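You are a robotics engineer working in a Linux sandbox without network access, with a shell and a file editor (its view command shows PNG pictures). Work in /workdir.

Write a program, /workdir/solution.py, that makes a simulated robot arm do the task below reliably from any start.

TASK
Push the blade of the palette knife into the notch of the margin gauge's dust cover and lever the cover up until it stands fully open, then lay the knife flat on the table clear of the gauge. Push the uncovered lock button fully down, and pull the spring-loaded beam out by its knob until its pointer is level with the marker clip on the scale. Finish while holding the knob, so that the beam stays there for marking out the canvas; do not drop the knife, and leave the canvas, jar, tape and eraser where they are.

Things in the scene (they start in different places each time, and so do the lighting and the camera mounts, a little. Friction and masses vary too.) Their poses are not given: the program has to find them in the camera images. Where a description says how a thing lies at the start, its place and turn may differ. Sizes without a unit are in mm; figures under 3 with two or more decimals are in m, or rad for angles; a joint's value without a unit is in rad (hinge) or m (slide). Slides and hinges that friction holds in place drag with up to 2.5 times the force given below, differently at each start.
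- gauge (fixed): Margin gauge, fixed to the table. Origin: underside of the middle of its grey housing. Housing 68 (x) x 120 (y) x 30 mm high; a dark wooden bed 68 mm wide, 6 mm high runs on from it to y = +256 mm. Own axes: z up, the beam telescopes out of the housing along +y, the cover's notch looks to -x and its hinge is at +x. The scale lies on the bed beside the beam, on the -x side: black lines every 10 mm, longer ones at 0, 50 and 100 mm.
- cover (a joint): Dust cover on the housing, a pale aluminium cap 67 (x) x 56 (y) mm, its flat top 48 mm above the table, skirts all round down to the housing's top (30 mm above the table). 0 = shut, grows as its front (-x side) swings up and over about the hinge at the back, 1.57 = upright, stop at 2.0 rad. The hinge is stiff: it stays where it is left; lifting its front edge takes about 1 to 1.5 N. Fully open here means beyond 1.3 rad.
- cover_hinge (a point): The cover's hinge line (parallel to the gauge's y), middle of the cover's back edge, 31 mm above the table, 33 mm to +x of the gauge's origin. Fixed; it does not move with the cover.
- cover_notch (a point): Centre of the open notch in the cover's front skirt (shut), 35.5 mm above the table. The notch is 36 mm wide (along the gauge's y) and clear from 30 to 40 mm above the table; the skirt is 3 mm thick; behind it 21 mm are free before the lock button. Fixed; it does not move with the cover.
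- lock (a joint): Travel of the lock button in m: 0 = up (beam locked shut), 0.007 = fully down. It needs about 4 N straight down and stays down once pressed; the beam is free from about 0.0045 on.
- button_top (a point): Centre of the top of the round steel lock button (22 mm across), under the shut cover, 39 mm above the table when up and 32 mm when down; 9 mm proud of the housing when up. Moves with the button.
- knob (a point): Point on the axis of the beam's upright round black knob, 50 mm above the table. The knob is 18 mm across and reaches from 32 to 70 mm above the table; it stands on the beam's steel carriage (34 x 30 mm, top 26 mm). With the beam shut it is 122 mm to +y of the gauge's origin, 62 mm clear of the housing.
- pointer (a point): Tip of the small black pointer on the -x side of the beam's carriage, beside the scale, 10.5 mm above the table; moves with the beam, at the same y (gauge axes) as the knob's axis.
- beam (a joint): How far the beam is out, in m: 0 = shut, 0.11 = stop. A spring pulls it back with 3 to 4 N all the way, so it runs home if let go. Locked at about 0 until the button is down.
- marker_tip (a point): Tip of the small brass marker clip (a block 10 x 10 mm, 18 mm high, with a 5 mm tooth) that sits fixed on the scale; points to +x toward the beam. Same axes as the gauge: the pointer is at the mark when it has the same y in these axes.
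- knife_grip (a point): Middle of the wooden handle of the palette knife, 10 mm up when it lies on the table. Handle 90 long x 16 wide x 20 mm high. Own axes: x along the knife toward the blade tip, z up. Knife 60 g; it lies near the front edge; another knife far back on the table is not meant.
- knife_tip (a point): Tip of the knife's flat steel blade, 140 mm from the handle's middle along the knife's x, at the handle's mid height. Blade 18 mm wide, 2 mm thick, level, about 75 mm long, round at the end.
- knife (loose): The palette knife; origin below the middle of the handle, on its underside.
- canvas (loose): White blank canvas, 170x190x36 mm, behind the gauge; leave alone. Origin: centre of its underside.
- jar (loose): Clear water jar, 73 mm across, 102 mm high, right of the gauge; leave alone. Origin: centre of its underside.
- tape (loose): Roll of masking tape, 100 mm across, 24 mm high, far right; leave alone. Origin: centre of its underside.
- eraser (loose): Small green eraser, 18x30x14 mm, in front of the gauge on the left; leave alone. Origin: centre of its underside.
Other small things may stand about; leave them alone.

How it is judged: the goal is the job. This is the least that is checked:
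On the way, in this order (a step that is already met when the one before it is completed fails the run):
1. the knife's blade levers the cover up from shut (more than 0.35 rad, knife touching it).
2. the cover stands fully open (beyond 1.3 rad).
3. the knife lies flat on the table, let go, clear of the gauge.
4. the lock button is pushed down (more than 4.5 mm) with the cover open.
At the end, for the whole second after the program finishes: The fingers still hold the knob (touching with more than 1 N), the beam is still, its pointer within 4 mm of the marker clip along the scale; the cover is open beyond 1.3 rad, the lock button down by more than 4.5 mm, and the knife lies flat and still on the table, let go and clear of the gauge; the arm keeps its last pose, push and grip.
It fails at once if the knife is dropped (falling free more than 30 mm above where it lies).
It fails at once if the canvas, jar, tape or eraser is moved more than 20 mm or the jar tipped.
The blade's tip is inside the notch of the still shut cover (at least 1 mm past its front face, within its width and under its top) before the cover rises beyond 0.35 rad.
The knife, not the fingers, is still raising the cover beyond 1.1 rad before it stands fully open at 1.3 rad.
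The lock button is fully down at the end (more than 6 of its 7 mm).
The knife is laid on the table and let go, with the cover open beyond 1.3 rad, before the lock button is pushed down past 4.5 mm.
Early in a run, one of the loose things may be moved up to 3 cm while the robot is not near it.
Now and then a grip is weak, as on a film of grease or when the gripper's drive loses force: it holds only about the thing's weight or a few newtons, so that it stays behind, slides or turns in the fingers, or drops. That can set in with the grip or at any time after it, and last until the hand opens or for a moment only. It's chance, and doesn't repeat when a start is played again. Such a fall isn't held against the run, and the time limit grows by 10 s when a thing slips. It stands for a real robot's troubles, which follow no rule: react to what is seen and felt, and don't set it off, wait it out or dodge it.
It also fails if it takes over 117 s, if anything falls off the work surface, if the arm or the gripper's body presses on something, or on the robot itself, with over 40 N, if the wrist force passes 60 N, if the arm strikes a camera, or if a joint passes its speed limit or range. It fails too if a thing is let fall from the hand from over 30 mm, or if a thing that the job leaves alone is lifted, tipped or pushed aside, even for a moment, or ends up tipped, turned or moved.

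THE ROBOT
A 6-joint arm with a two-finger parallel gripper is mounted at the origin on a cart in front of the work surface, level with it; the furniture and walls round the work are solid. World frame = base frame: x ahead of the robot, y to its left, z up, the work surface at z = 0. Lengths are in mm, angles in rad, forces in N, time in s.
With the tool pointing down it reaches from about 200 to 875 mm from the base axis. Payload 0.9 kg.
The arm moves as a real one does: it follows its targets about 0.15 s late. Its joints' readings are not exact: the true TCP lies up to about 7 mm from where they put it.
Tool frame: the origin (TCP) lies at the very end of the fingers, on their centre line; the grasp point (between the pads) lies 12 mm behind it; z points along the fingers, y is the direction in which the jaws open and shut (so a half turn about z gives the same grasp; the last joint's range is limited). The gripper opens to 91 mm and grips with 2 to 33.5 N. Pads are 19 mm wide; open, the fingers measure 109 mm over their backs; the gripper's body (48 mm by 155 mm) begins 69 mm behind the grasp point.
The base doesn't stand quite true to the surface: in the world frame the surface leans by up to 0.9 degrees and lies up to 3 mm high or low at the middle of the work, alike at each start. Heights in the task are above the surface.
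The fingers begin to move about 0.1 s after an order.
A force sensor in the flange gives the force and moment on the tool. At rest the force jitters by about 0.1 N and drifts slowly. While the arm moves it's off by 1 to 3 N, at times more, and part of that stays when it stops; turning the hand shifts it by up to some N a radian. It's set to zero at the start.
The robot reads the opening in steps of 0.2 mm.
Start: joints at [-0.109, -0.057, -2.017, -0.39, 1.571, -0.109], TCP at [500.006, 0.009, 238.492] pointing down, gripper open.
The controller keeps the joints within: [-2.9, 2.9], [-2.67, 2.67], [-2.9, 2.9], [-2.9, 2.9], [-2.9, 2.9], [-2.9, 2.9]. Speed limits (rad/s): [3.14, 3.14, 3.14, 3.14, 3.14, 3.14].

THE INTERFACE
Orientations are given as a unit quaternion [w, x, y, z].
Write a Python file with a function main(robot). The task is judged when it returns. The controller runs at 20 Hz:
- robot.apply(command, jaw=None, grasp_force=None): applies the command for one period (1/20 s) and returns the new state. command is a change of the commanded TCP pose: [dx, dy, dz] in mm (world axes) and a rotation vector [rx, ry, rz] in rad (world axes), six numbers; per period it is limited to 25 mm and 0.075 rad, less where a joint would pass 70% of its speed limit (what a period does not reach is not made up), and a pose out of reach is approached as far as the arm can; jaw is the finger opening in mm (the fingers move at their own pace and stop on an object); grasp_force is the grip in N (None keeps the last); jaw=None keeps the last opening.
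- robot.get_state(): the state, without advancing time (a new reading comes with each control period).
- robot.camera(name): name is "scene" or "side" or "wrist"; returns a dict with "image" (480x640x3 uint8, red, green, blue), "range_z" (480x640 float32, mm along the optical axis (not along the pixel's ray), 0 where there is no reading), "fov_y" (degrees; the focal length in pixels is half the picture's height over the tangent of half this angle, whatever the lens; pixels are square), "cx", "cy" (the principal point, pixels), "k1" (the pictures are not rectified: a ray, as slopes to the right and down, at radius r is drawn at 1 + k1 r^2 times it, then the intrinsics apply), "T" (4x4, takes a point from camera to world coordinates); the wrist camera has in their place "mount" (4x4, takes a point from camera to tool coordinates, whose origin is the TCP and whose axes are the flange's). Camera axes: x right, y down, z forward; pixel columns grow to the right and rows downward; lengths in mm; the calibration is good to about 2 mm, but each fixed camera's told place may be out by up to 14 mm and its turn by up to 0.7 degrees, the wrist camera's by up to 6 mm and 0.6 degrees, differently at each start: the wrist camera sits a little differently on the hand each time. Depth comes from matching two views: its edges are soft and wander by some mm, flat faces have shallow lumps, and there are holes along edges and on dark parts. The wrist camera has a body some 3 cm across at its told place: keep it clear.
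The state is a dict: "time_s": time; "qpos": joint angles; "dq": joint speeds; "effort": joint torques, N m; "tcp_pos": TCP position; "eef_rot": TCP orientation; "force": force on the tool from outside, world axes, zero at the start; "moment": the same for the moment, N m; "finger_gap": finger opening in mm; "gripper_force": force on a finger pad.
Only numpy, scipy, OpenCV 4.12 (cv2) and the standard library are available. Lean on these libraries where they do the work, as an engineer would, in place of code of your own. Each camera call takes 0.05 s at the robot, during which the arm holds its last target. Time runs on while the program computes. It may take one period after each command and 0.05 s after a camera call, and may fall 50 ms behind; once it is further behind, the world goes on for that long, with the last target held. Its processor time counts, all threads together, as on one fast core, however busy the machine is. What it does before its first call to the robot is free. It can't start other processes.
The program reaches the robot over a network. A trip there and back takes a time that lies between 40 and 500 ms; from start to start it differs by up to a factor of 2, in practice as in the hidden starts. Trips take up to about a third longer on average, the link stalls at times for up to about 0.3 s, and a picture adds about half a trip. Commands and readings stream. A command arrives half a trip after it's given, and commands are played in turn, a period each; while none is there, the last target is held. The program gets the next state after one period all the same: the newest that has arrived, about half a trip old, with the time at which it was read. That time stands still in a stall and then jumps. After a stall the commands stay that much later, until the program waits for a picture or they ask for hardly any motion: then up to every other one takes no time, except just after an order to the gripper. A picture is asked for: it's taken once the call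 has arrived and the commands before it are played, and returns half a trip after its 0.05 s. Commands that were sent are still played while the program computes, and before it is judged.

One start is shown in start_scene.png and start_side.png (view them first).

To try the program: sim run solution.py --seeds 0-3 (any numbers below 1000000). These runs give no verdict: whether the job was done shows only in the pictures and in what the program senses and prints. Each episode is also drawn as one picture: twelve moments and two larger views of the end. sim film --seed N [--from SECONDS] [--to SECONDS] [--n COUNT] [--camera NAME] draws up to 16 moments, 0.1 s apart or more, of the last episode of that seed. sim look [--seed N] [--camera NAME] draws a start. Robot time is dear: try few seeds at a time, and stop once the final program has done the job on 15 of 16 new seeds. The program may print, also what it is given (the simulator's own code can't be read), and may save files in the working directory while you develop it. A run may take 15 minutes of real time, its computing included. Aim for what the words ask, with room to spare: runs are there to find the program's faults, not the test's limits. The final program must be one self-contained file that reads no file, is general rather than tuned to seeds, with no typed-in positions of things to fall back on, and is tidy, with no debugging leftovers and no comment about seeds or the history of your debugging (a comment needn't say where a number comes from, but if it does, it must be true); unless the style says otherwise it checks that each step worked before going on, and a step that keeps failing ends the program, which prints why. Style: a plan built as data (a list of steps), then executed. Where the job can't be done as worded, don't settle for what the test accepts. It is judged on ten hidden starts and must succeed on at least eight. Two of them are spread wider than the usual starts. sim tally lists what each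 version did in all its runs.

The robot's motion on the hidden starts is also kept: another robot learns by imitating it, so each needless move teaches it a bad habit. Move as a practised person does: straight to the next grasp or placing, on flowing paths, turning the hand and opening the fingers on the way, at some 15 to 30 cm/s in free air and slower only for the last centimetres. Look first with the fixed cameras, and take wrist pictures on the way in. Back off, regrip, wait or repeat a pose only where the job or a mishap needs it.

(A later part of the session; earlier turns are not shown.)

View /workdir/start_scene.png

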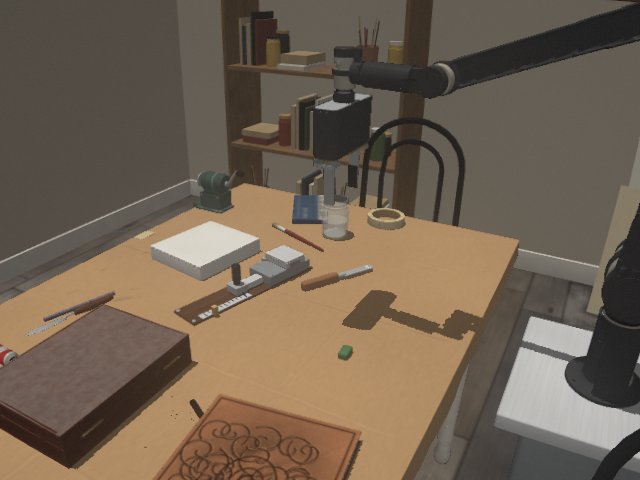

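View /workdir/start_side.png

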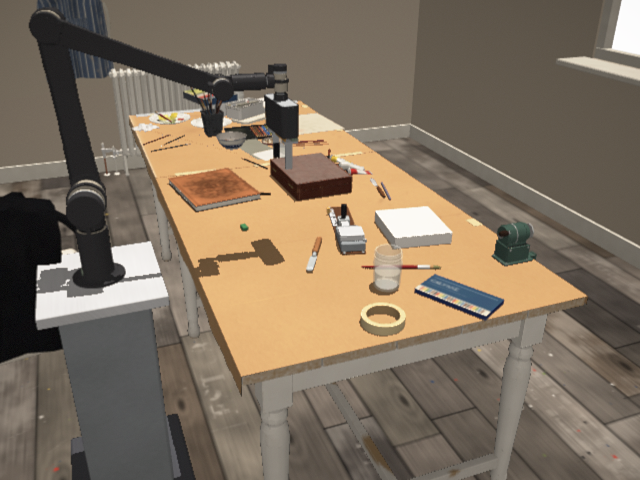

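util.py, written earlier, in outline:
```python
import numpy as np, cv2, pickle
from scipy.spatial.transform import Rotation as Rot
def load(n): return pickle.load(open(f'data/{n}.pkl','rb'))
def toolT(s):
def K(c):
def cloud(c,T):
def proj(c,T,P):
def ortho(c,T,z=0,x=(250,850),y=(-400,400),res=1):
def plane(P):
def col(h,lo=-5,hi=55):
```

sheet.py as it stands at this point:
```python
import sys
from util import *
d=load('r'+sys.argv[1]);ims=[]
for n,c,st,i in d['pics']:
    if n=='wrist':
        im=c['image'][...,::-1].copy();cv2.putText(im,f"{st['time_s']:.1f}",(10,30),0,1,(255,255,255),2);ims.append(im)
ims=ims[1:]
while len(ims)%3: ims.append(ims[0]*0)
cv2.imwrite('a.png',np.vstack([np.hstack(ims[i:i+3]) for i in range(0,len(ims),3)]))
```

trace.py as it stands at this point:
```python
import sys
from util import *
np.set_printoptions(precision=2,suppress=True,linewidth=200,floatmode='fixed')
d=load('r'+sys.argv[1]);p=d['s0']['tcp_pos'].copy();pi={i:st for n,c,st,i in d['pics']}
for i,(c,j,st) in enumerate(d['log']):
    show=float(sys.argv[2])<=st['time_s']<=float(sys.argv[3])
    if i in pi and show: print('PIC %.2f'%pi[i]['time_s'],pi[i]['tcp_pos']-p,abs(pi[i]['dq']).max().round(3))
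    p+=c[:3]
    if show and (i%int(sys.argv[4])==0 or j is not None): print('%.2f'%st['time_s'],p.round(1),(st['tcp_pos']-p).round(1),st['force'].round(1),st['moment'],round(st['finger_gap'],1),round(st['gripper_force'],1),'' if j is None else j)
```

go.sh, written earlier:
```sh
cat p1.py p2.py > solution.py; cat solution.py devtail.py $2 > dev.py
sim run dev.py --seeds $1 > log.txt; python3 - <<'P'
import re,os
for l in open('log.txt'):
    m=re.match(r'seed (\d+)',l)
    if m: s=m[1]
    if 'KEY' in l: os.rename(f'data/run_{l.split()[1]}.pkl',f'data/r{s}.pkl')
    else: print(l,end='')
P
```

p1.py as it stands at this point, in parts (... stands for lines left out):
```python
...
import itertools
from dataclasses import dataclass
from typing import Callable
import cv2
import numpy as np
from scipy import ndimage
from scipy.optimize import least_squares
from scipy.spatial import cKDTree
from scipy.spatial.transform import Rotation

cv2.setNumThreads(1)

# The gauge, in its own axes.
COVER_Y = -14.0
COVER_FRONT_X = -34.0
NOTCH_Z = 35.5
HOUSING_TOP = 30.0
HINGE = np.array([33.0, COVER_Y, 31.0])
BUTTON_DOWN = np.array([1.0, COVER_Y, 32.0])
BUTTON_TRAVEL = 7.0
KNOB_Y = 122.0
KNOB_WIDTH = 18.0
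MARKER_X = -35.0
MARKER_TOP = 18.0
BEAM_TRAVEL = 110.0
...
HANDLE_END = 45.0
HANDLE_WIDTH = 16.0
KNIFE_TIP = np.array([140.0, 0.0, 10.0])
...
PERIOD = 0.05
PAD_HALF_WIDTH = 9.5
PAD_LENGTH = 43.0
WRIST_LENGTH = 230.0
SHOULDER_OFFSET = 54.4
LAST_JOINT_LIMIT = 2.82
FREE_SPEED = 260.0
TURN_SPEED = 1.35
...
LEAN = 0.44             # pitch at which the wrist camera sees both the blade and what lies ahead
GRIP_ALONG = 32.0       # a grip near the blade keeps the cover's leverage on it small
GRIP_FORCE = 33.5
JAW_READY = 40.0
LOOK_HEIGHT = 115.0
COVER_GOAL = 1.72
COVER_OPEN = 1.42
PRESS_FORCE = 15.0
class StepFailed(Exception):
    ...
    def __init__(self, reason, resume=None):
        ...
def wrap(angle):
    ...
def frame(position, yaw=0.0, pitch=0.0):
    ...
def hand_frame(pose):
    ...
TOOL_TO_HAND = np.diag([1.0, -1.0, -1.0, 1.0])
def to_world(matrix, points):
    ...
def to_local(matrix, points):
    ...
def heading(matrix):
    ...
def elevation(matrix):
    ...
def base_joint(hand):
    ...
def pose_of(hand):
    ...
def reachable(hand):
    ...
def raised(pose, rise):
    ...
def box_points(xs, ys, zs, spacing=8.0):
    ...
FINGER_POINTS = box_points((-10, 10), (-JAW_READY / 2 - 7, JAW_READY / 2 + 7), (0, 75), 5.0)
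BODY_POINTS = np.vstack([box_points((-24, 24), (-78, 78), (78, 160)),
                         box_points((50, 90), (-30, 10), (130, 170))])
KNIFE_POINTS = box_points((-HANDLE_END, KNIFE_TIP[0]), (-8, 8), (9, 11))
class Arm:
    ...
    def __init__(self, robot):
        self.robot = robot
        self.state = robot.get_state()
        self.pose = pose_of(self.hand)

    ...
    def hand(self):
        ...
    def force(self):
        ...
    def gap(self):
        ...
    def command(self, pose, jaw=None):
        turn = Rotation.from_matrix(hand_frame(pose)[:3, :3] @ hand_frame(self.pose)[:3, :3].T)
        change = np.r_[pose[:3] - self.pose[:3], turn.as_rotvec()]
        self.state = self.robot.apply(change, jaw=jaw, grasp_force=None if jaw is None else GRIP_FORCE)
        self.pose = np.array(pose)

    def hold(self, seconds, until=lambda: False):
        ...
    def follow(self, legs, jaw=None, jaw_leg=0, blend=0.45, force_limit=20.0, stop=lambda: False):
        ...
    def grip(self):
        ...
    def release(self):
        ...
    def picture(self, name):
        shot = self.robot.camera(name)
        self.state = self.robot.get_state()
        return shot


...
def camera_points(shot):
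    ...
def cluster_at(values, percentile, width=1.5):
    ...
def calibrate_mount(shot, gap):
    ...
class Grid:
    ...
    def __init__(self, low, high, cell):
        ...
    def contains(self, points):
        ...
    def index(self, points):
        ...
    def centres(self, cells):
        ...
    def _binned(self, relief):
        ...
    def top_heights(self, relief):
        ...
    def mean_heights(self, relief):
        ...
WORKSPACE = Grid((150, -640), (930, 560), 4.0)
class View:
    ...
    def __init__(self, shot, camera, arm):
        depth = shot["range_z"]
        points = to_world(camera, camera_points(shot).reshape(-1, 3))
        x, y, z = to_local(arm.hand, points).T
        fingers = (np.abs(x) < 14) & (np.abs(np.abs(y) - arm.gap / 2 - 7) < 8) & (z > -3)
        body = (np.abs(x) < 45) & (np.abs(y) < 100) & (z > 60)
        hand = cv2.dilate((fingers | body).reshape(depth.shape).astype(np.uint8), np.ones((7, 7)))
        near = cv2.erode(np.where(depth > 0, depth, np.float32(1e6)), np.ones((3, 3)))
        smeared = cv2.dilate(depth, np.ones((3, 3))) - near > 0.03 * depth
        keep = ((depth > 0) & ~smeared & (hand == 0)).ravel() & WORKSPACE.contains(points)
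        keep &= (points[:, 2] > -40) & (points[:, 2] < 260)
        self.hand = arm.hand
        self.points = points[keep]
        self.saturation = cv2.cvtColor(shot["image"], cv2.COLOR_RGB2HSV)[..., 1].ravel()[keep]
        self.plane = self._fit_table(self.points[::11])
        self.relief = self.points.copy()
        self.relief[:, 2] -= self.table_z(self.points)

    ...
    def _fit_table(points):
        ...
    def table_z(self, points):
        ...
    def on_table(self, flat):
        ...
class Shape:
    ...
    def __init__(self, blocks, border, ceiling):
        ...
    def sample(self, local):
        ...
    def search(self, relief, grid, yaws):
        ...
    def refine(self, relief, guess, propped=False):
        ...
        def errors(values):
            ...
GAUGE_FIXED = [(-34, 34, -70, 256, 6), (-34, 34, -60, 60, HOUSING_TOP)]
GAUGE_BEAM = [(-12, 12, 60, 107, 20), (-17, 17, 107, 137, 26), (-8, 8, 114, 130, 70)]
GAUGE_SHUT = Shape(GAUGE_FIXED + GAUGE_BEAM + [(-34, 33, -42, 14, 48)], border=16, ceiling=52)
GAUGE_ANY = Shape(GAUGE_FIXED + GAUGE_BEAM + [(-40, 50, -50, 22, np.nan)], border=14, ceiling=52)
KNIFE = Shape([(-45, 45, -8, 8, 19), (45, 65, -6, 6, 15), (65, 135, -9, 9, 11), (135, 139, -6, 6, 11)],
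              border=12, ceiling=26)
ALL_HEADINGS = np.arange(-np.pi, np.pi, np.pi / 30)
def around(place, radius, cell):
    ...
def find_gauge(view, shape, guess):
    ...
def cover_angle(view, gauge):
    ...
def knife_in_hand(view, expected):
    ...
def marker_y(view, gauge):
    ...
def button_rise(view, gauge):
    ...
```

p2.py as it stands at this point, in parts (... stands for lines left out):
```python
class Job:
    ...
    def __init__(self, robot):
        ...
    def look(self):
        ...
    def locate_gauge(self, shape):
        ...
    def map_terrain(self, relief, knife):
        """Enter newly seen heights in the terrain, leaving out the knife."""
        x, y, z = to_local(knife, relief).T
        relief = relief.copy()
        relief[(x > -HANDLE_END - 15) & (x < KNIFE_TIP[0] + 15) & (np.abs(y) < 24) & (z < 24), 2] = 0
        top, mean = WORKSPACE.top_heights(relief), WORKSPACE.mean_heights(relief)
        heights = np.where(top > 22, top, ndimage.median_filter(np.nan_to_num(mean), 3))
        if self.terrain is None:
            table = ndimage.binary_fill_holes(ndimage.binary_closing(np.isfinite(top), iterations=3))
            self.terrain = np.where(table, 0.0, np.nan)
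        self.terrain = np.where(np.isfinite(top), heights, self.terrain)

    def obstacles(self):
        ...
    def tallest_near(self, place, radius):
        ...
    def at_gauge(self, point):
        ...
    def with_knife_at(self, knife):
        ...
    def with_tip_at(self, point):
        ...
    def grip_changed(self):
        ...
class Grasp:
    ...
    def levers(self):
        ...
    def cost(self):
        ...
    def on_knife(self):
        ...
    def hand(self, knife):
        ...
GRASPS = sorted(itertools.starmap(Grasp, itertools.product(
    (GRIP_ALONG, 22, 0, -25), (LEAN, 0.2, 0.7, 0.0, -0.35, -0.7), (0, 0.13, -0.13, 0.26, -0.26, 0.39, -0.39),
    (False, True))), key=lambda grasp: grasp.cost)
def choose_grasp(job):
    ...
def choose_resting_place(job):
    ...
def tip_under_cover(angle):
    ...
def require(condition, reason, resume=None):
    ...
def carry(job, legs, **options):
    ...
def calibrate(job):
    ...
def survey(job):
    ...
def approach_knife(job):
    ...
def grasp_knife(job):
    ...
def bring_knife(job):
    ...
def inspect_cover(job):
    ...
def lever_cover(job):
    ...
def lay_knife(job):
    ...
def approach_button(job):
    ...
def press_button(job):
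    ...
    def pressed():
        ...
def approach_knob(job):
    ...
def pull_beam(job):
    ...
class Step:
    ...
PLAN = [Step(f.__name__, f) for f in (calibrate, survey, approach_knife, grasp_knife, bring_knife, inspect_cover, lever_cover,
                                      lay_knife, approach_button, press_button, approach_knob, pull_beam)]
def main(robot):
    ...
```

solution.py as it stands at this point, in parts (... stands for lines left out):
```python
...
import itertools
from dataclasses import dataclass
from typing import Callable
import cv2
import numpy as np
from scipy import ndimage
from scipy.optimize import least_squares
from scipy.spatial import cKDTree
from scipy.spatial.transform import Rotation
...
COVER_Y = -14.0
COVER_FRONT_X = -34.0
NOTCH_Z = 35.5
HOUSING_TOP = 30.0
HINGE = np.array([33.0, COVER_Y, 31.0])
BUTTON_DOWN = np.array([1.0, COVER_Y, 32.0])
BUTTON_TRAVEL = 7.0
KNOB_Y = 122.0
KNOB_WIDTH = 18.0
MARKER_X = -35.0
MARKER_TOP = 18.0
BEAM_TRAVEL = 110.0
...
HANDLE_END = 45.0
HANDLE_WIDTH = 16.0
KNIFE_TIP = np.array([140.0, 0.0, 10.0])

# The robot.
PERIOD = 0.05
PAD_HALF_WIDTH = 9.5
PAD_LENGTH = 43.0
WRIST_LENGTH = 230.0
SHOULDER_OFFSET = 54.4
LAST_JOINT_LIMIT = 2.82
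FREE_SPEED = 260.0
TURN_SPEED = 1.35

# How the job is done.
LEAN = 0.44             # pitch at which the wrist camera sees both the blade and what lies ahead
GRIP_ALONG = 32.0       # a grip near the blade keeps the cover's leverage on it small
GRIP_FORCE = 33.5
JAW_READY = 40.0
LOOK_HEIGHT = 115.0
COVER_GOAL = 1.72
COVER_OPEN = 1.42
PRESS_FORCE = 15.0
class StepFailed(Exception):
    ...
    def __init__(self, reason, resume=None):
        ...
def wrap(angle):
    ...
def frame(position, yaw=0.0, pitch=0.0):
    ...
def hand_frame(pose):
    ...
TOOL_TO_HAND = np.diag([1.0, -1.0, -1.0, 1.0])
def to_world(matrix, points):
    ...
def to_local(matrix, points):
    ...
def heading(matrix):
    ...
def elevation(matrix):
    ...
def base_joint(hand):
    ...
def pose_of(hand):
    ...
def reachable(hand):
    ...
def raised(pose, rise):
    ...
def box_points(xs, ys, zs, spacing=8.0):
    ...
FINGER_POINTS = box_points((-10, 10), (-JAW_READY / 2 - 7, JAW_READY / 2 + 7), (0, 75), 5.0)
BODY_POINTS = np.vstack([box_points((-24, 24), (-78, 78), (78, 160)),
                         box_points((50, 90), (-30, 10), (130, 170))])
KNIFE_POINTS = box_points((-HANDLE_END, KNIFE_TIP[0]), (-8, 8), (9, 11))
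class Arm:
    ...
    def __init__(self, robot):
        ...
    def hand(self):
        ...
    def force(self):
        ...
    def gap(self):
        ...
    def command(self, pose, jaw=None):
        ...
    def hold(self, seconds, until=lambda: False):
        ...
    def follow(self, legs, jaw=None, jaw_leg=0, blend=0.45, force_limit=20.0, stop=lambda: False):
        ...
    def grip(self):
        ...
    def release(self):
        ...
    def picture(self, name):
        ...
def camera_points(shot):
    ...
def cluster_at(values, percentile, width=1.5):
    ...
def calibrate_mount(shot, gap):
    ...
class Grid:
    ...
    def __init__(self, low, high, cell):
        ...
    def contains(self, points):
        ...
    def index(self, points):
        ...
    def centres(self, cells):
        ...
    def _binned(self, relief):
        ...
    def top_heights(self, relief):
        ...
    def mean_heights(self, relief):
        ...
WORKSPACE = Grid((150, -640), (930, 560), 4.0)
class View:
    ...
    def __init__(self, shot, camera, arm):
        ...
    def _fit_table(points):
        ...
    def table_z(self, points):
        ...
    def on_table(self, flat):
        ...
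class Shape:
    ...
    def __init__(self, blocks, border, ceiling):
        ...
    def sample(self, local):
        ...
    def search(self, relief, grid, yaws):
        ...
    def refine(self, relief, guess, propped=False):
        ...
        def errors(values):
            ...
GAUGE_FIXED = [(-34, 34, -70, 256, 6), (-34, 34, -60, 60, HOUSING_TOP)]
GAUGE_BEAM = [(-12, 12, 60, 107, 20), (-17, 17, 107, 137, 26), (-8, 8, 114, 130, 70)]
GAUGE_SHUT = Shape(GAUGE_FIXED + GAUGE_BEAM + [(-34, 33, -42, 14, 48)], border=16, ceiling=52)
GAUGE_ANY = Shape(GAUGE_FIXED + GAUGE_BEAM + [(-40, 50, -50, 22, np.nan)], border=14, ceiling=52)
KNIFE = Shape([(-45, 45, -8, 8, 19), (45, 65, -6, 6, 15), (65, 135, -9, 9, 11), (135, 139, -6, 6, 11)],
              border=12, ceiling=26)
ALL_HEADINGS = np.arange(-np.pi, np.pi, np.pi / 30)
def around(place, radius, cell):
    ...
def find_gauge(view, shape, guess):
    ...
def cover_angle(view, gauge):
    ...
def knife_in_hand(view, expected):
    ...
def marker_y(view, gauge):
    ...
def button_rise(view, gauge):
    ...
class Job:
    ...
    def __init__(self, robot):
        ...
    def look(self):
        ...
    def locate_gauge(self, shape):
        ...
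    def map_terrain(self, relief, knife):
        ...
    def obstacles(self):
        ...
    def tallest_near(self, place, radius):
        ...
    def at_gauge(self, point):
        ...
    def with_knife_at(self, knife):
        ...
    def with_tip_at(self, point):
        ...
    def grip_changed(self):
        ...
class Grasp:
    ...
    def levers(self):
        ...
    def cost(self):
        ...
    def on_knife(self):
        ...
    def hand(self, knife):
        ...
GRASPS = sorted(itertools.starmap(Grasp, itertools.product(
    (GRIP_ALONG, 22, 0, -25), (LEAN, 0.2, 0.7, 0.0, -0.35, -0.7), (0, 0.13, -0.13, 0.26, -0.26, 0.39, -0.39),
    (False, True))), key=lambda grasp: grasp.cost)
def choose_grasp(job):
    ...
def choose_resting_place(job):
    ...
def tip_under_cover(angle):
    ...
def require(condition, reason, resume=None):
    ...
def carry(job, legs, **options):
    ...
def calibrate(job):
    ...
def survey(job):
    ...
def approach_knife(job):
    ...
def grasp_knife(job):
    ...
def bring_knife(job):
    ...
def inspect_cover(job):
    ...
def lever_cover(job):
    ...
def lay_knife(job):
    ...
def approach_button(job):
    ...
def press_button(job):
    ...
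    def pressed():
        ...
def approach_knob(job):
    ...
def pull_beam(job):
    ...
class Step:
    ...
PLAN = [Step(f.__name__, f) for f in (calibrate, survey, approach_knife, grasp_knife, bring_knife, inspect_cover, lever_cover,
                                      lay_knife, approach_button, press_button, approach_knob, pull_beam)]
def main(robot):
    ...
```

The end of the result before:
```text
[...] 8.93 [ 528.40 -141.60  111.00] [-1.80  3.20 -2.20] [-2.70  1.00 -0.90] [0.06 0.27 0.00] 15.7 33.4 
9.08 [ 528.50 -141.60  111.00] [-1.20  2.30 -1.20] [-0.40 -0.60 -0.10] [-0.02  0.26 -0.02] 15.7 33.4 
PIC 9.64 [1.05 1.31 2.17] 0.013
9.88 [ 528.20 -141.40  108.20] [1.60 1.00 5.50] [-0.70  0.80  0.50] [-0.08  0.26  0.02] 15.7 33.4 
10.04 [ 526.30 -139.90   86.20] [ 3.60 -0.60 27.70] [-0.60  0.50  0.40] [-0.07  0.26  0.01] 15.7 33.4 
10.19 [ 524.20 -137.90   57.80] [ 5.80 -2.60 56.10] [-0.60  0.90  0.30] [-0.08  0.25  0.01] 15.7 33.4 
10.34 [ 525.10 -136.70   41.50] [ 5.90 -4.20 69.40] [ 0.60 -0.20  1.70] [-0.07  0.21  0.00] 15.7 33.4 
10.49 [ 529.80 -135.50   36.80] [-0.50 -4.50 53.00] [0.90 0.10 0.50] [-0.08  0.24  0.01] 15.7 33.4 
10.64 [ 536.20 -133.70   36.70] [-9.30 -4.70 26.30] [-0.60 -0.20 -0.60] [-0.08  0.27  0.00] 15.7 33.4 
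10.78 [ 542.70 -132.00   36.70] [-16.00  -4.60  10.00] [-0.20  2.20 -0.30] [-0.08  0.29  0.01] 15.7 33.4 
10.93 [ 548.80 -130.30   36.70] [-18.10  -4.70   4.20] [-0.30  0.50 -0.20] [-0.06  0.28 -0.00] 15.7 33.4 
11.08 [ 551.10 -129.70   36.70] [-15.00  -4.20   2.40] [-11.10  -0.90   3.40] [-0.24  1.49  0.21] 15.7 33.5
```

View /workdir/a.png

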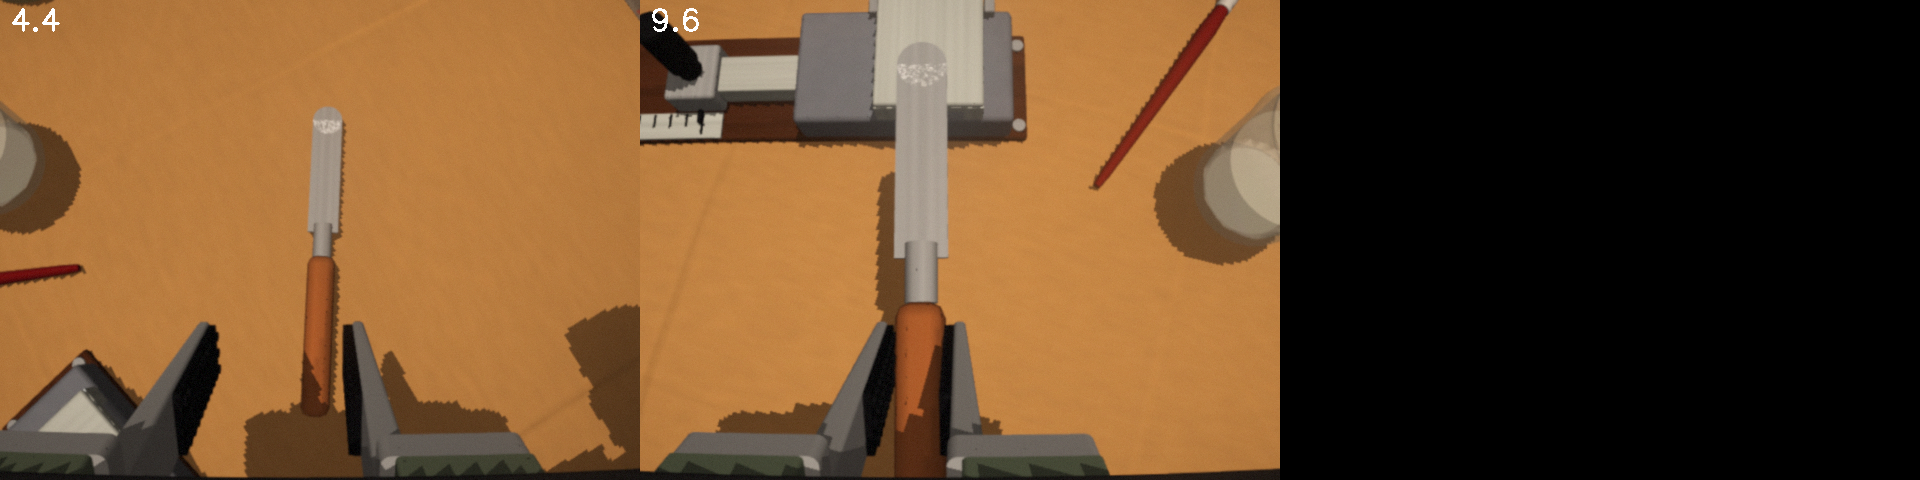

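```bash
cd /workdir; python3 - <<'E'
from util import load
import p1
from p1 import *
d=load('r1')
class R:
    def __init__(s,d): s.d=d
    def get_state(s): return s.d
S=[st for c,j,st in d['log']][::4]
for L in (200,220,230,240,250,260,270,280):
    p1.WRIST_LENGTH=L;e=[];e6=[]
    for st in S:
        h=Arm(R(st)).hand;b=base_joint(h);a=np.array([-np.sin(b),np.cos(b),0])@h[:3,:3]
        e.append(b-st['qpos'][0]);e6.append(np.arctan2(-a[0],a[1])-st['qpos'][5])
    print(L,np.abs(e).max(),np.abs(e6).max())
s=open('p1.py').read()
s=s.replace('''        self.state = robot.get_state()
        self.pose = pose_of(self.hand)
''','''        self._read_at_rest()

    def _read_at_rest(self):
        """Take the standing arm's pose as the commanded one, so that no offset builds up."""
        self.state = self.robot.get_state()
        self.target = self.hand
        self.pose = pose_of(self.target)
''')
s=s.replace('''        turn = Rotation.from_matrix(hand_frame(pose)[:3, :3] @ hand_frame(self.pose)[:3, :3].T)
''','''        target = hand_frame(pose)
        turn = Rotation.from_matrix(target[:3, :3] @ self.target[:3, :3].T)
''').replace("        self.pose = np.array(pose)\n","        self.pose, self.target = np.array(pose), target\n")
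s=s.replace('''        self.state = self.robot.get_state()
        return shot''','''        self._read_at_rest()
        return shot''').replace('NOTCH_Z = 35.5','NOTCH_Z = 35.0')
open('p1.py','w').write(s)
E
bash go.sh 1; python3 sheet.py 1; python3 trace.py 1 9.5 99 2
```

View /workdir/a.png

```text
200 0.015066436211911699 0.016656549134181686
220 0.0011989133903558269 0.0013258910446400929
230 0.009338908947562952 0.010329578675182916
240 0.017482344803401995 0.019339637637190377
250 0.02562813886690027 0.028354606436882035
260 0.03377520853302585 0.03737302030431189
270 0.04192247154547096 0.04639341261922669
280 0.050068846857382 0.05541431633992833
seed 1: ran (14.78 s, 0.77 s of it while the program computed)
  peaks (forces smoothed over 0.04 s; joint_speed as a share of its limit): {'wrist_N': 1.11, 'joint_speed': 0.51}
  printed:
    calibrate 0.0 0.0 None
    survey 0.3417 0.0 None
    approach_knife 1.4417 0.0 None
    grasp_knife 4.35 0.0 None
    bring_knife 8.4833 0.0 None
    Traceback (most recent call last):
      File "/workdir/dev.py", line 836, in main
        try: _main(r)
             ~~~~~^^^
      File "/workdir/dev.py", line 819, in main
        step.action(job)
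        ~~~~~~~~~~~^^^^^
      File "/workdir/dev.py", line 717, in bring_knife
        require(abs(elevation(held) - elevation(expected)) < 0.12, "the knife turned in the fingers")
        ~~~~~~~^^^^^^^^^^^^^^^^^^^^^^^^^^^^^^^^^^^^^^^^^^^^^^^^^^^^^^^^^^^^^^^^^^^^^^^^^^^^^^^^^^^^^^
      File "/workdir/dev.py", line 635, in require
        raise StepFailed(reason, resume)
    program.StepFailed: the knife turned in the fingers
    
seed 1 drawn, picture: /workdir/pics/film_18_1.png
1 run
9.50 [ 515.10 -130.50  157.60] [  0.10   2.00 -85.20] [ 0.60  2.20 -0.60] [-0.25  0.14  0.01] 15.7 33.4 
9.60 [ 515.40 -130.70  165.60] [ -0.10   2.10 -73.30] [0.40 3.40 0.70] [-0.24  0.16  0.02] 15.7 33.4 
9.70 [ 515.80 -131.00  167.60] [ -0.40   2.40 -55.40] [1.60 2.20 1.00] [-0.26  0.15  0.01] 15.7 33.4 
9.80 [ 516.20 -131.30  167.70] [ -0.70   2.60 -35.80] [0.90 1.20 2.50] [-0.24  0.14  0.03] 15.7 33.4 
9.89 [ 516.60 -131.60  167.70] [ -0.80   2.70 -19.40] [1.10 1.80 0.40] [-0.25  0.15  0.01] 15.7 33.4 
10.00 [ 517.10 -131.90  167.70] [-0.40  2.10 -5.30] [2.10 2.70 0.60] [-0.22  0.13  0.01] 15.9 7.9 
10.10 [ 517.50 -132.20  167.70] [-0.40  1.70  0.50] [2.20 1.70 0.30] [-0.21  0.19  0.02] 15.7 33.5 
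10.19 [ 518.00 -132.60  167.70] [-0.60  1.80  1.70] [1.20 2.70 1.50] [-0.20  0.20  0.02] 15.7 33.5 
10.30 [ 518.40 -132.90  167.70] [-0.90  1.90  1.70] [ 2.40  0.10 -0.10] [-0.16  0.24  0.01] 15.7 33.5 
10.39 [ 518.80 -133.20  167.70] [-1.00  1.90  2.40] [0.30 0.60 0.20] [-0.13  0.25  0.01] 15.7 33.5 
10.50 [ 519.30 -133.50  167.70] [-0.90  1.90  2.90] [ 0.90  0.80 -0.40] [-0.09  0.28  0.02] 15.7 33.5 
10.59 [ 519.70 -133.80  167.70] [-1.00  2.00  3.00] [ 0.60  0.20 -0.40] [-0.05  0.28 -0.00] 15.7 33.5 
10.70 [ 520.20 -134.10  167.70] [-0.90  2.00  3.00] [-1.30 -0.00  0.60] [-0.01  0.30  0.00] 15.7 33.5 
10.80 [ 520.60 -134.40  167.70] [-1.00  2.10  2.90] [-2.30  1.40 -0.30] [ 0.02  0.29 -0.01] 15.7 33.5 
10.88 [ 521.10 -134.80  167.70] [-1.10  2.10  2.90] [-1.80 -0.30 -0.40] [ 0.05  0.29 -0.01] 15.7 33.5 
10.99 [ 521.50 -135.10  167.70] [-2.00  2.50  1.70] [-1.70 -0.40  0.40] [ 0.10  0.30 -0.02] 15.7 33.5 
11.09 [ 521.90 -135.40  167.70] [-1.60  3.70  1.70] [-3.60  0.10  0.60] [0.25 0.21 0.02] 15.7 33.5 
11.18 [ 522.40 -135.70  167.70] [-1.60  4.10  1.50] [-3.40  0.80  0.90] [ 0.15  0.23 -0.04] 15.7 33.5 
11.28 [ 522.80 -136.00  167.70] [-1.70  3.70  1.40] [-3.30  0.70  0.40] [ 0.16  0.22 -0.06] 15.7 33.5 
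11.40 [ 523.30 -136.30  167.60] [-1.70  3.70  1.40] [-3.30  0.20 -1.00] [ 0.21  0.17 -0.07] 15.7 33.5 
11.49 [ 523.70 -136.60  166.40] [-1.70  3.70  2.60] [-3.70  0.50 -0.60] [ 0.24  0.15 -0.07] 15.7 33.5 
11.59 [ 524.10 -136.90  162.70] [-1.70  3.70  6.10] [-5.80  1.70  0.20] [ 0.24  0.11 -0.07] 15.7 33.5 
11.69 [ 524.60 -137.30  156.80] [-1.60  3.70 12.00] [-5.40  1.50 -1.10] [ 0.27  0.08 -0.08] 15.7 33.5 
11.80 [ 525.00 -137.60  150.00] [-1.60  3.70 18.70] [-4.70  2.60  0.20] [ 0.28  0.03 -0.10] 15.7 33.5 
11.90 [ 525.50 -137.90  143.20] [-1.50  3.70 24.90] [-5.20  3.10  2.00] [ 0.28 -0.00 -0.08] 15.7 33.5 
12.00 [ 525.90 -138.20  136.40] [-1.40  3.70 29.50] [-3.40  1.50 -0.40] [ 0.27 -0.05 -0.09] 15.7 33.5 
12.10 [ 526.40 -138.50  129.50] [-1.40  4.00 31.90] [-3.00  4.30 -1.60] [ 0.26 -0.07 -0.10] 15.7 33.5 
12.20 [ 526.80 -138.80  122.70] [-1.30  4.60 32.60] [-5.00  4.60  1.60] [ 0.26 -0.12 -0.11] 15.7 33.5 
12.30 [ 527.20 -139.10  116.20] [-1.30  4.90 32.50] [-3.50  3.80  1.50] [ 0.22 -0.14 -0.09] 15.7 33.5 
12.38 [ 527.50 -139.30  111.30] [-1.30  5.00 32.30] [-5.00  3.50 -0.10] [ 0.22 -0.18 -0.12] 15.7 33.5 
12.50 [ 527.70 -139.50  109.00] [-0.90  4.60 26.10] [-5.60  5.00  2.60] [ 0.18 -0.20 -0.11] 15.7 33.5 
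12.60 [ 527.70 -139.50  108.60] [-0.50  4.10 19.90] [-4.40  6.00  1.30] [ 0.15 -0.24 -0.11] 15.7 33.5 
12.69 [ 527.70 -139.50  108.60] [-0.20  3.60 13.80] [-4.70  5.30  1.20] [ 0.12 -0.26 -0.11] 15.7 33.5
```

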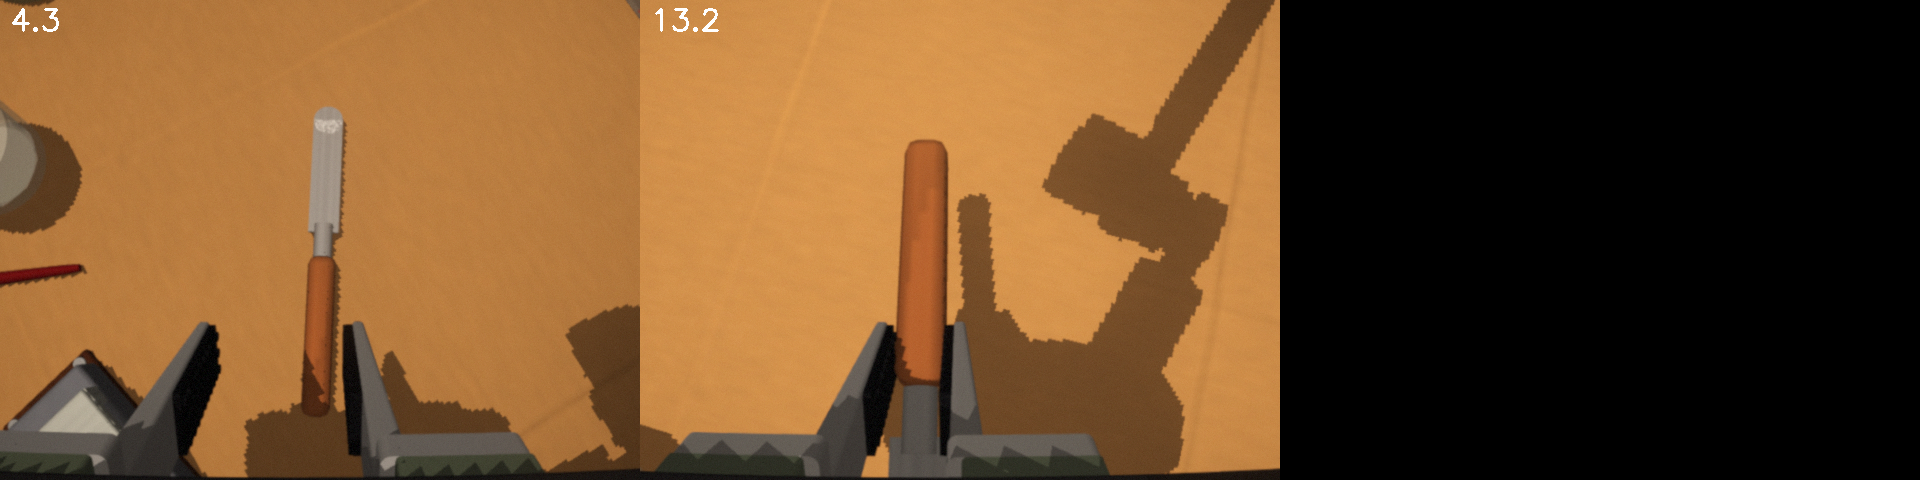

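```bash
cd /workdir; sed -i 's/WRIST_LENGTH = 230.0/WRIST_LENGTH = 218.5/' p1.py; cat p1.py p2.py > solution.py; cat > rp.py <<'E'
from util import load,col
from solution import *
np.set_printoptions(precision=2,suppress=True,linewidth=200)
class Fake:
    def __init__(s,d): s.d=d; s.i=0; s.st=d['s0']
    def get_state(s): return s.st
    def apply(s,c,jaw=None,grasp_force=None): return s.st
    def camera(s,n):
        m,c,s.st,_=s.d['pics'][s.i]; assert m==n,(m,n); s.i+=1; return c
def start(n):
    d=load(n)
    if 'pics' not in d: d=dict(s0=d['state'],pics=[(k,d[k],d['state'],0) for k in('wrist','scene','side')])
    f=Fake(d); j=Job(f); calibrate(j); survey(j); return f,j
def terr(j,k=2): return cv2.resize(col(j.terrain[::-1,::-1],0,60),None,fx=k,fy=k,interpolation=cv2.INTER_NEAREST)
E
python3 - <<'E'
from rp import *
f,j=start('r1');a=terr(j,3);print(choose_grasp(j));approach_knife(j);print(choose_grasp(j))
v=j.view;print(to_local(v.hand,v.points[v.relief[:,2]>105])[:30])
cv2.imwrite('a.png',np.hstack([a,terr(j,3)]))
E
```

View /workdir/a.png

```text
Grasp(along=32.0, lean=0.44, twist=0, reverse=False)
Grasp(along=32.0, lean=0.44, twist=0, reverse=True)
[[  4.43 -20.79  -6.62]]
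```

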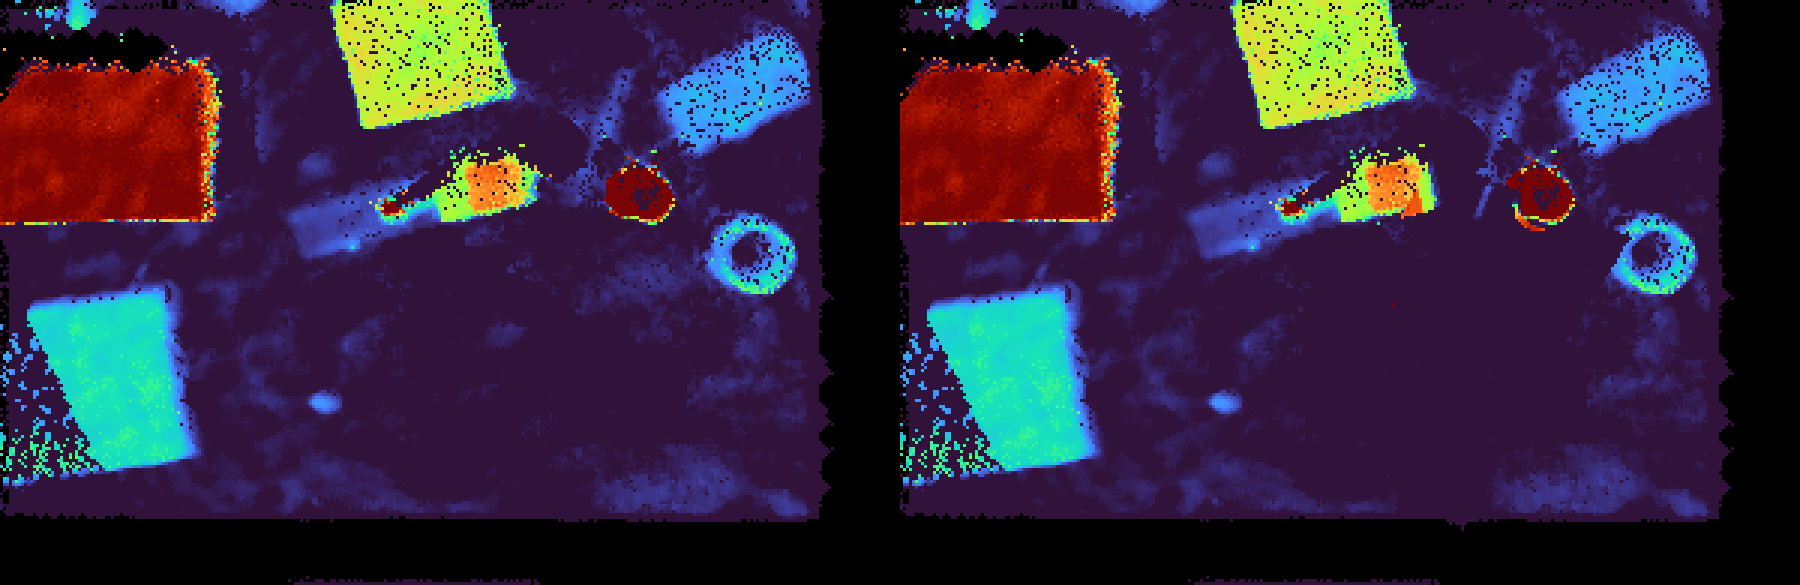

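```bash
cd /workdir; python3 - <<'E'
s=open('p1.py').read()
s=s.replace('''        keep = ((depth > 0) & ~smeared & (hand == 0)).ravel() & WORKSPACE.contains(points)
''','''        sound = ((depth > 0) & ~smeared & (hand == 0)).astype(np.uint8)
        keep = (cv2.morphologyEx(sound, cv2.MORPH_OPEN, np.ones((3, 3))).ravel() > 0) & WORKSPACE.contains(points)
''')
s=s.replace("(cv2.morphologyEx(sound, cv2.MORPH_OPEN, np.ones((3, 3))).ravel() > 0)","(cv2.filterSpeckles(sound, 0, 12, 0)[0].ravel() > 0)")
open('p1.py','w').write(s)
s=open('p2.py').read()
s=s.replace('''        heights = np.where(top > 22, top, ndimage.median_filter(np.nan_to_num(mean), 3))
''','''        tall = ndimage.rank_filter(np.nan_to_num(top), -3, size=3)
        heights = np.where(tall > 20, tall, ndimage.median_filter(np.nan_to_num(mean), 3))
''').replace("np.where(np.isfinite(top), heights, self.terrain)","np.where(np.isfinite(top) | (tall > 20), heights, self.terrain)")
open('p2.py','w').write(s)
E
bash go.sh 1; python3 sheet.py 1; python3 trace.py 1 9.5 99 2
```

View /workdir/a.png

```text
seed 1: ran (15.67 s, 0.93 s of it while the program computed)
  peaks (forces smoothed over 0.04 s; joint_speed as a share of its limit): {'wrist_N': 2.75, 'joint_speed': 0.5}
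  printed:
    calibrate 0.0 0.0 None
    survey 0.3417 0.0 None
    approach_knife 1.525 0.0 None
    grasp_knife 4.375 0.0 None
    bring_knife 6.3417 0.0 None
    inspect_cover 9.6167 0.0 None
    lever_cover 9.6167 0.003840926311098558 None
    Traceback (most recent call last):
      File "/workdir/dev.py", line 838, in main
        try: _main(r)
             ~~~~~^^^
      File "/workdir/dev.py", line 821, in main
        step.action(job)
        ~~~~~~~~~~~^^^^^
      File "/workdir/dev.py", line 743, in lever_cover
        job.cover = cover_angle(job.view, job.gauge)
                    ~~~~~~~~~~~^^^^^^^^^^^^^^^^^^^^^
      File "/workdir/dev.py", line 443, in cover_angle
        return cluster_at(np.arctan2(z[edge], -x[edge]), 85, width=0.05) - np.arctan2(16, 66)
               ~~~~~~~~~~^^^^^^^^^^^^^^^^^^^^^^^^^^^^^^^^^^^^^^^^^^^^^^^
      File "/workdir/dev.py", line 243, in cluster_at
        raise StepFailed("too few depth readings")
    program.StepFailed: too few depth readings
    
seed 1 drawn, picture: /workdir/pics/film_19_1.png
1 run
PIC 9.62 [1.09 1.32 2.21] 0.01
9.87 [ 529.00 -143.90  105.80] [1.60 0.90 5.50] [-0.60  0.70  0.40] [-0.07  0.26  0.01] 15.7 33.4 
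9.97 [ 527.90 -142.70   93.20] [ 2.80 -0.40 18.20] [-0.80  1.00  0.20] [-0.08  0.26  0.01] 15.7 33.4 
10.07 [ 526.30 -140.80   73.90] [ 4.50 -2.20 37.50] [-0.60  0.70  0.40] [-0.08  0.25 -0.00] 15.7 33.4 
10.18 [ 524.80 -139.00   55.00] [ 5.90 -4.10 56.40] [-0.70  0.80  0.50] [-0.07  0.25  0.02] 15.7 33.4 
10.27 [ 524.80 -137.80   41.50] [ 6.70 -5.60 69.70] [-0.20  0.20  1.30] [-0.07  0.24  0.00] 15.7 33.4 
10.38 [ 526.50 -137.20   34.50] [ 5.00 -6.20 69.00] [0.40 0.20 1.60] [-0.07  0.21  0.01] 15.7 33.4 
10.47 [ 529.70 -136.30   31.80] [ 0.40 -5.90 57.10] [0.20 0.50 0.80] [-0.08  0.24  0.00] 15.7 33.4 
10.54 [ 534.00 -135.20   31.60] [-5.10 -5.70 43.30] [-0.90 -0.30 -1.30] [-0.08  0.26  0.01] 15.7 33.4 
10.68 [ 538.30 -134.00   31.60] [-11.10  -4.70  21.20] [-1.30 -0.20 -0.10] [-0.07  0.28  0.00] 15.7 33.4 
10.77 [ 542.70 -132.80   31.50] [-15.50  -4.60  11.20] [-1.50  1.10 -0.60] [-0.08  0.29  0.01] 15.7 33.4 
10.87 [ 547.00 -131.70   31.50] [-17.80  -4.60   5.40] [-1.10  1.10  0.30] [-0.08  0.27  0.01] 15.7 33.4 
10.97 [ 550.40 -130.80   31.50] [-16.90  -4.20   3.70] [-0.10  0.70  0.90] [-0.08  0.25  0.01] 15.7 33.4 
11.07 [ 551.60 -130.40   31.50] [-13.90  -3.50   3.70] [-1.10  0.90  0.70] [-0.08  0.26  0.00] 15.7 33.4 
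11.18 [ 551.70 -130.40   31.70] [-9.40 -2.00  3.30] [-0.80  0.30  0.80] [-0.08  0.25  0.01] 15.7 33.4 
11.27 [ 551.70 -130.40   33.50] [-5.60 -0.90  1.30] [-0.40  0.30 -0.10] [-0.07  0.26 -0.01] 15.7 33.4 
11.37 [ 552.00 -130.30   37.20] [-2.10  0.10 -2.60] [0.40 0.90 0.70] [-0.06  0.25  0.01] 15.7 33.4 
11.47 [ 552.60 -130.10   41.80] [-0.40  0.60 -7.20] [0.30 0.30 0.10] [-0.07  0.25  0.00] 15.7 33.4 
11.57 [ 553.80 -129.80   46.80] [ -0.80   0.60 -12.30] [-0.20  0.30 -0.10] [-0.08  0.25 -0.00] 15.7 33.4 
11.67 [ 555.70 -129.30   52.50] [ -2.90   0.20 -18.30] [-0.60 -0.20 -0.60] [-0.07  0.28  0.00] 15.7 33.4 
11.78 [ 558.60 -128.50   58.70] [ -5.90  -0.70 -22.30] [-0.10  0.70 -2.60] [-0.17  0.53  0.00] 15.7 33.4 
11.86 [ 562.90 -127.30   65.30] [ -9.90  -1.70 -25.60] [-0.50  0.20 -1.30] [-0.16  0.50 -0.01] 15.7 33.4 
11.97 [ 568.80 -125.70   71.30] [-15.00  -2.90 -25.90] [ 0.30 -0.80 -1.50] [-0.17  0.52 -0.01] 15.7 33.4 
12.07 [ 576.10 -123.70   76.00] [-20.50  -4.40 -24.80] [ 0.80  1.00 -2.80] [-0.18  0.53  0.01] 15.7 33.4 
12.18 [ 584.10 -121.60   79.30] [-25.90  -6.00 -21.90] [-0.40  1.20 -2.30] [-0.15  0.58  0.02] 15.7 33.4 
12.28 [ 592.60 -119.30   81.30] [-31.10  -7.50 -17.70] [-1.20  1.00 -2.30] [-0.21  0.75  0.01] 15.7 33.4 
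12.35 [ 601.20 -117.00   82.10] [-35.90  -8.90 -13.50] [-0.70 -0.20 -2.60] [-0.21  0.77  0.01] 15.7 33.4 
12.47 [ 609.80 -114.60   81.60] [-36.30  -9.20  -5.70] [-2.10  0.50 -1.40] [-0.22  0.76  0.02] 15.7 33.4 
12.57 [ 618.10 -112.40   79.80] [-37.60  -9.60   0.20] [-1.70  0.70 -0.70] [-0.22  0.77  0.02] 15.7 33.4 
12.67 [ 623.00 -111.10   78.10] [-33.90  -8.80   6.20] [-1.70  0.30  0.90] [-0.20  0.69  0.03] 15.7 33.4 
12.76 [ 623.80 -110.90   77.80] [-26.80  -7.00   8.10] [-3.50 -0.20  0.90] [-0.19  0.67 -0.01] 15.7 33.4 
12.85 [ 621.90 -111.40   77.90] [-17.10  -4.30   8.20] [-1.60  0.60 -0.40] [-0.19  0.66  0.00] 15.7 33.4 
12.96 [ 612.30 -114.00   78.40] [1.80 0.80 6.50] [-1.30  0.70  0.90] [-0.19  0.59 -0.04] 15.7 33.4 
13.07 [ 594.90 -118.70   79.20] [26.50  7.60  3.70] [-1.70  0.30  0.30] [-0.18  0.51 -0.04] 15.7 33.4 
13.18 [ 575.60 -123.80   80.10] [49.10 13.80  1.60] [-2.10  0.20  0.50] [-0.18  0.47 -0.05] 15.7 33.4 
13.26 [ 557.60 -128.70   80.90] [67.40 18.70  0.50] [-2.10  0.20  0.70] [-0.16  0.45 -0.03] 15.7 33.4 
13.38 [ 546.30 -131.70   81.40] [73.60 22.20 -0.30] [0.80 1.40 0.40] [-0.07  0.20 -0.01] 15.7 33.4 
13.46 [ 543.10 -132.60   81.50] [66.10 20.80 -0.20] [ 0.10 -0.10  0.70] [-0.08  0.22  0.01] 15.7 33.4 
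13.57 [ 543.00 -132.60   81.50] [47.60 15.40  0.60] [-0.10 -0.10  1.10] [-0.06  0.25  0.01] 15.7 33.4
```

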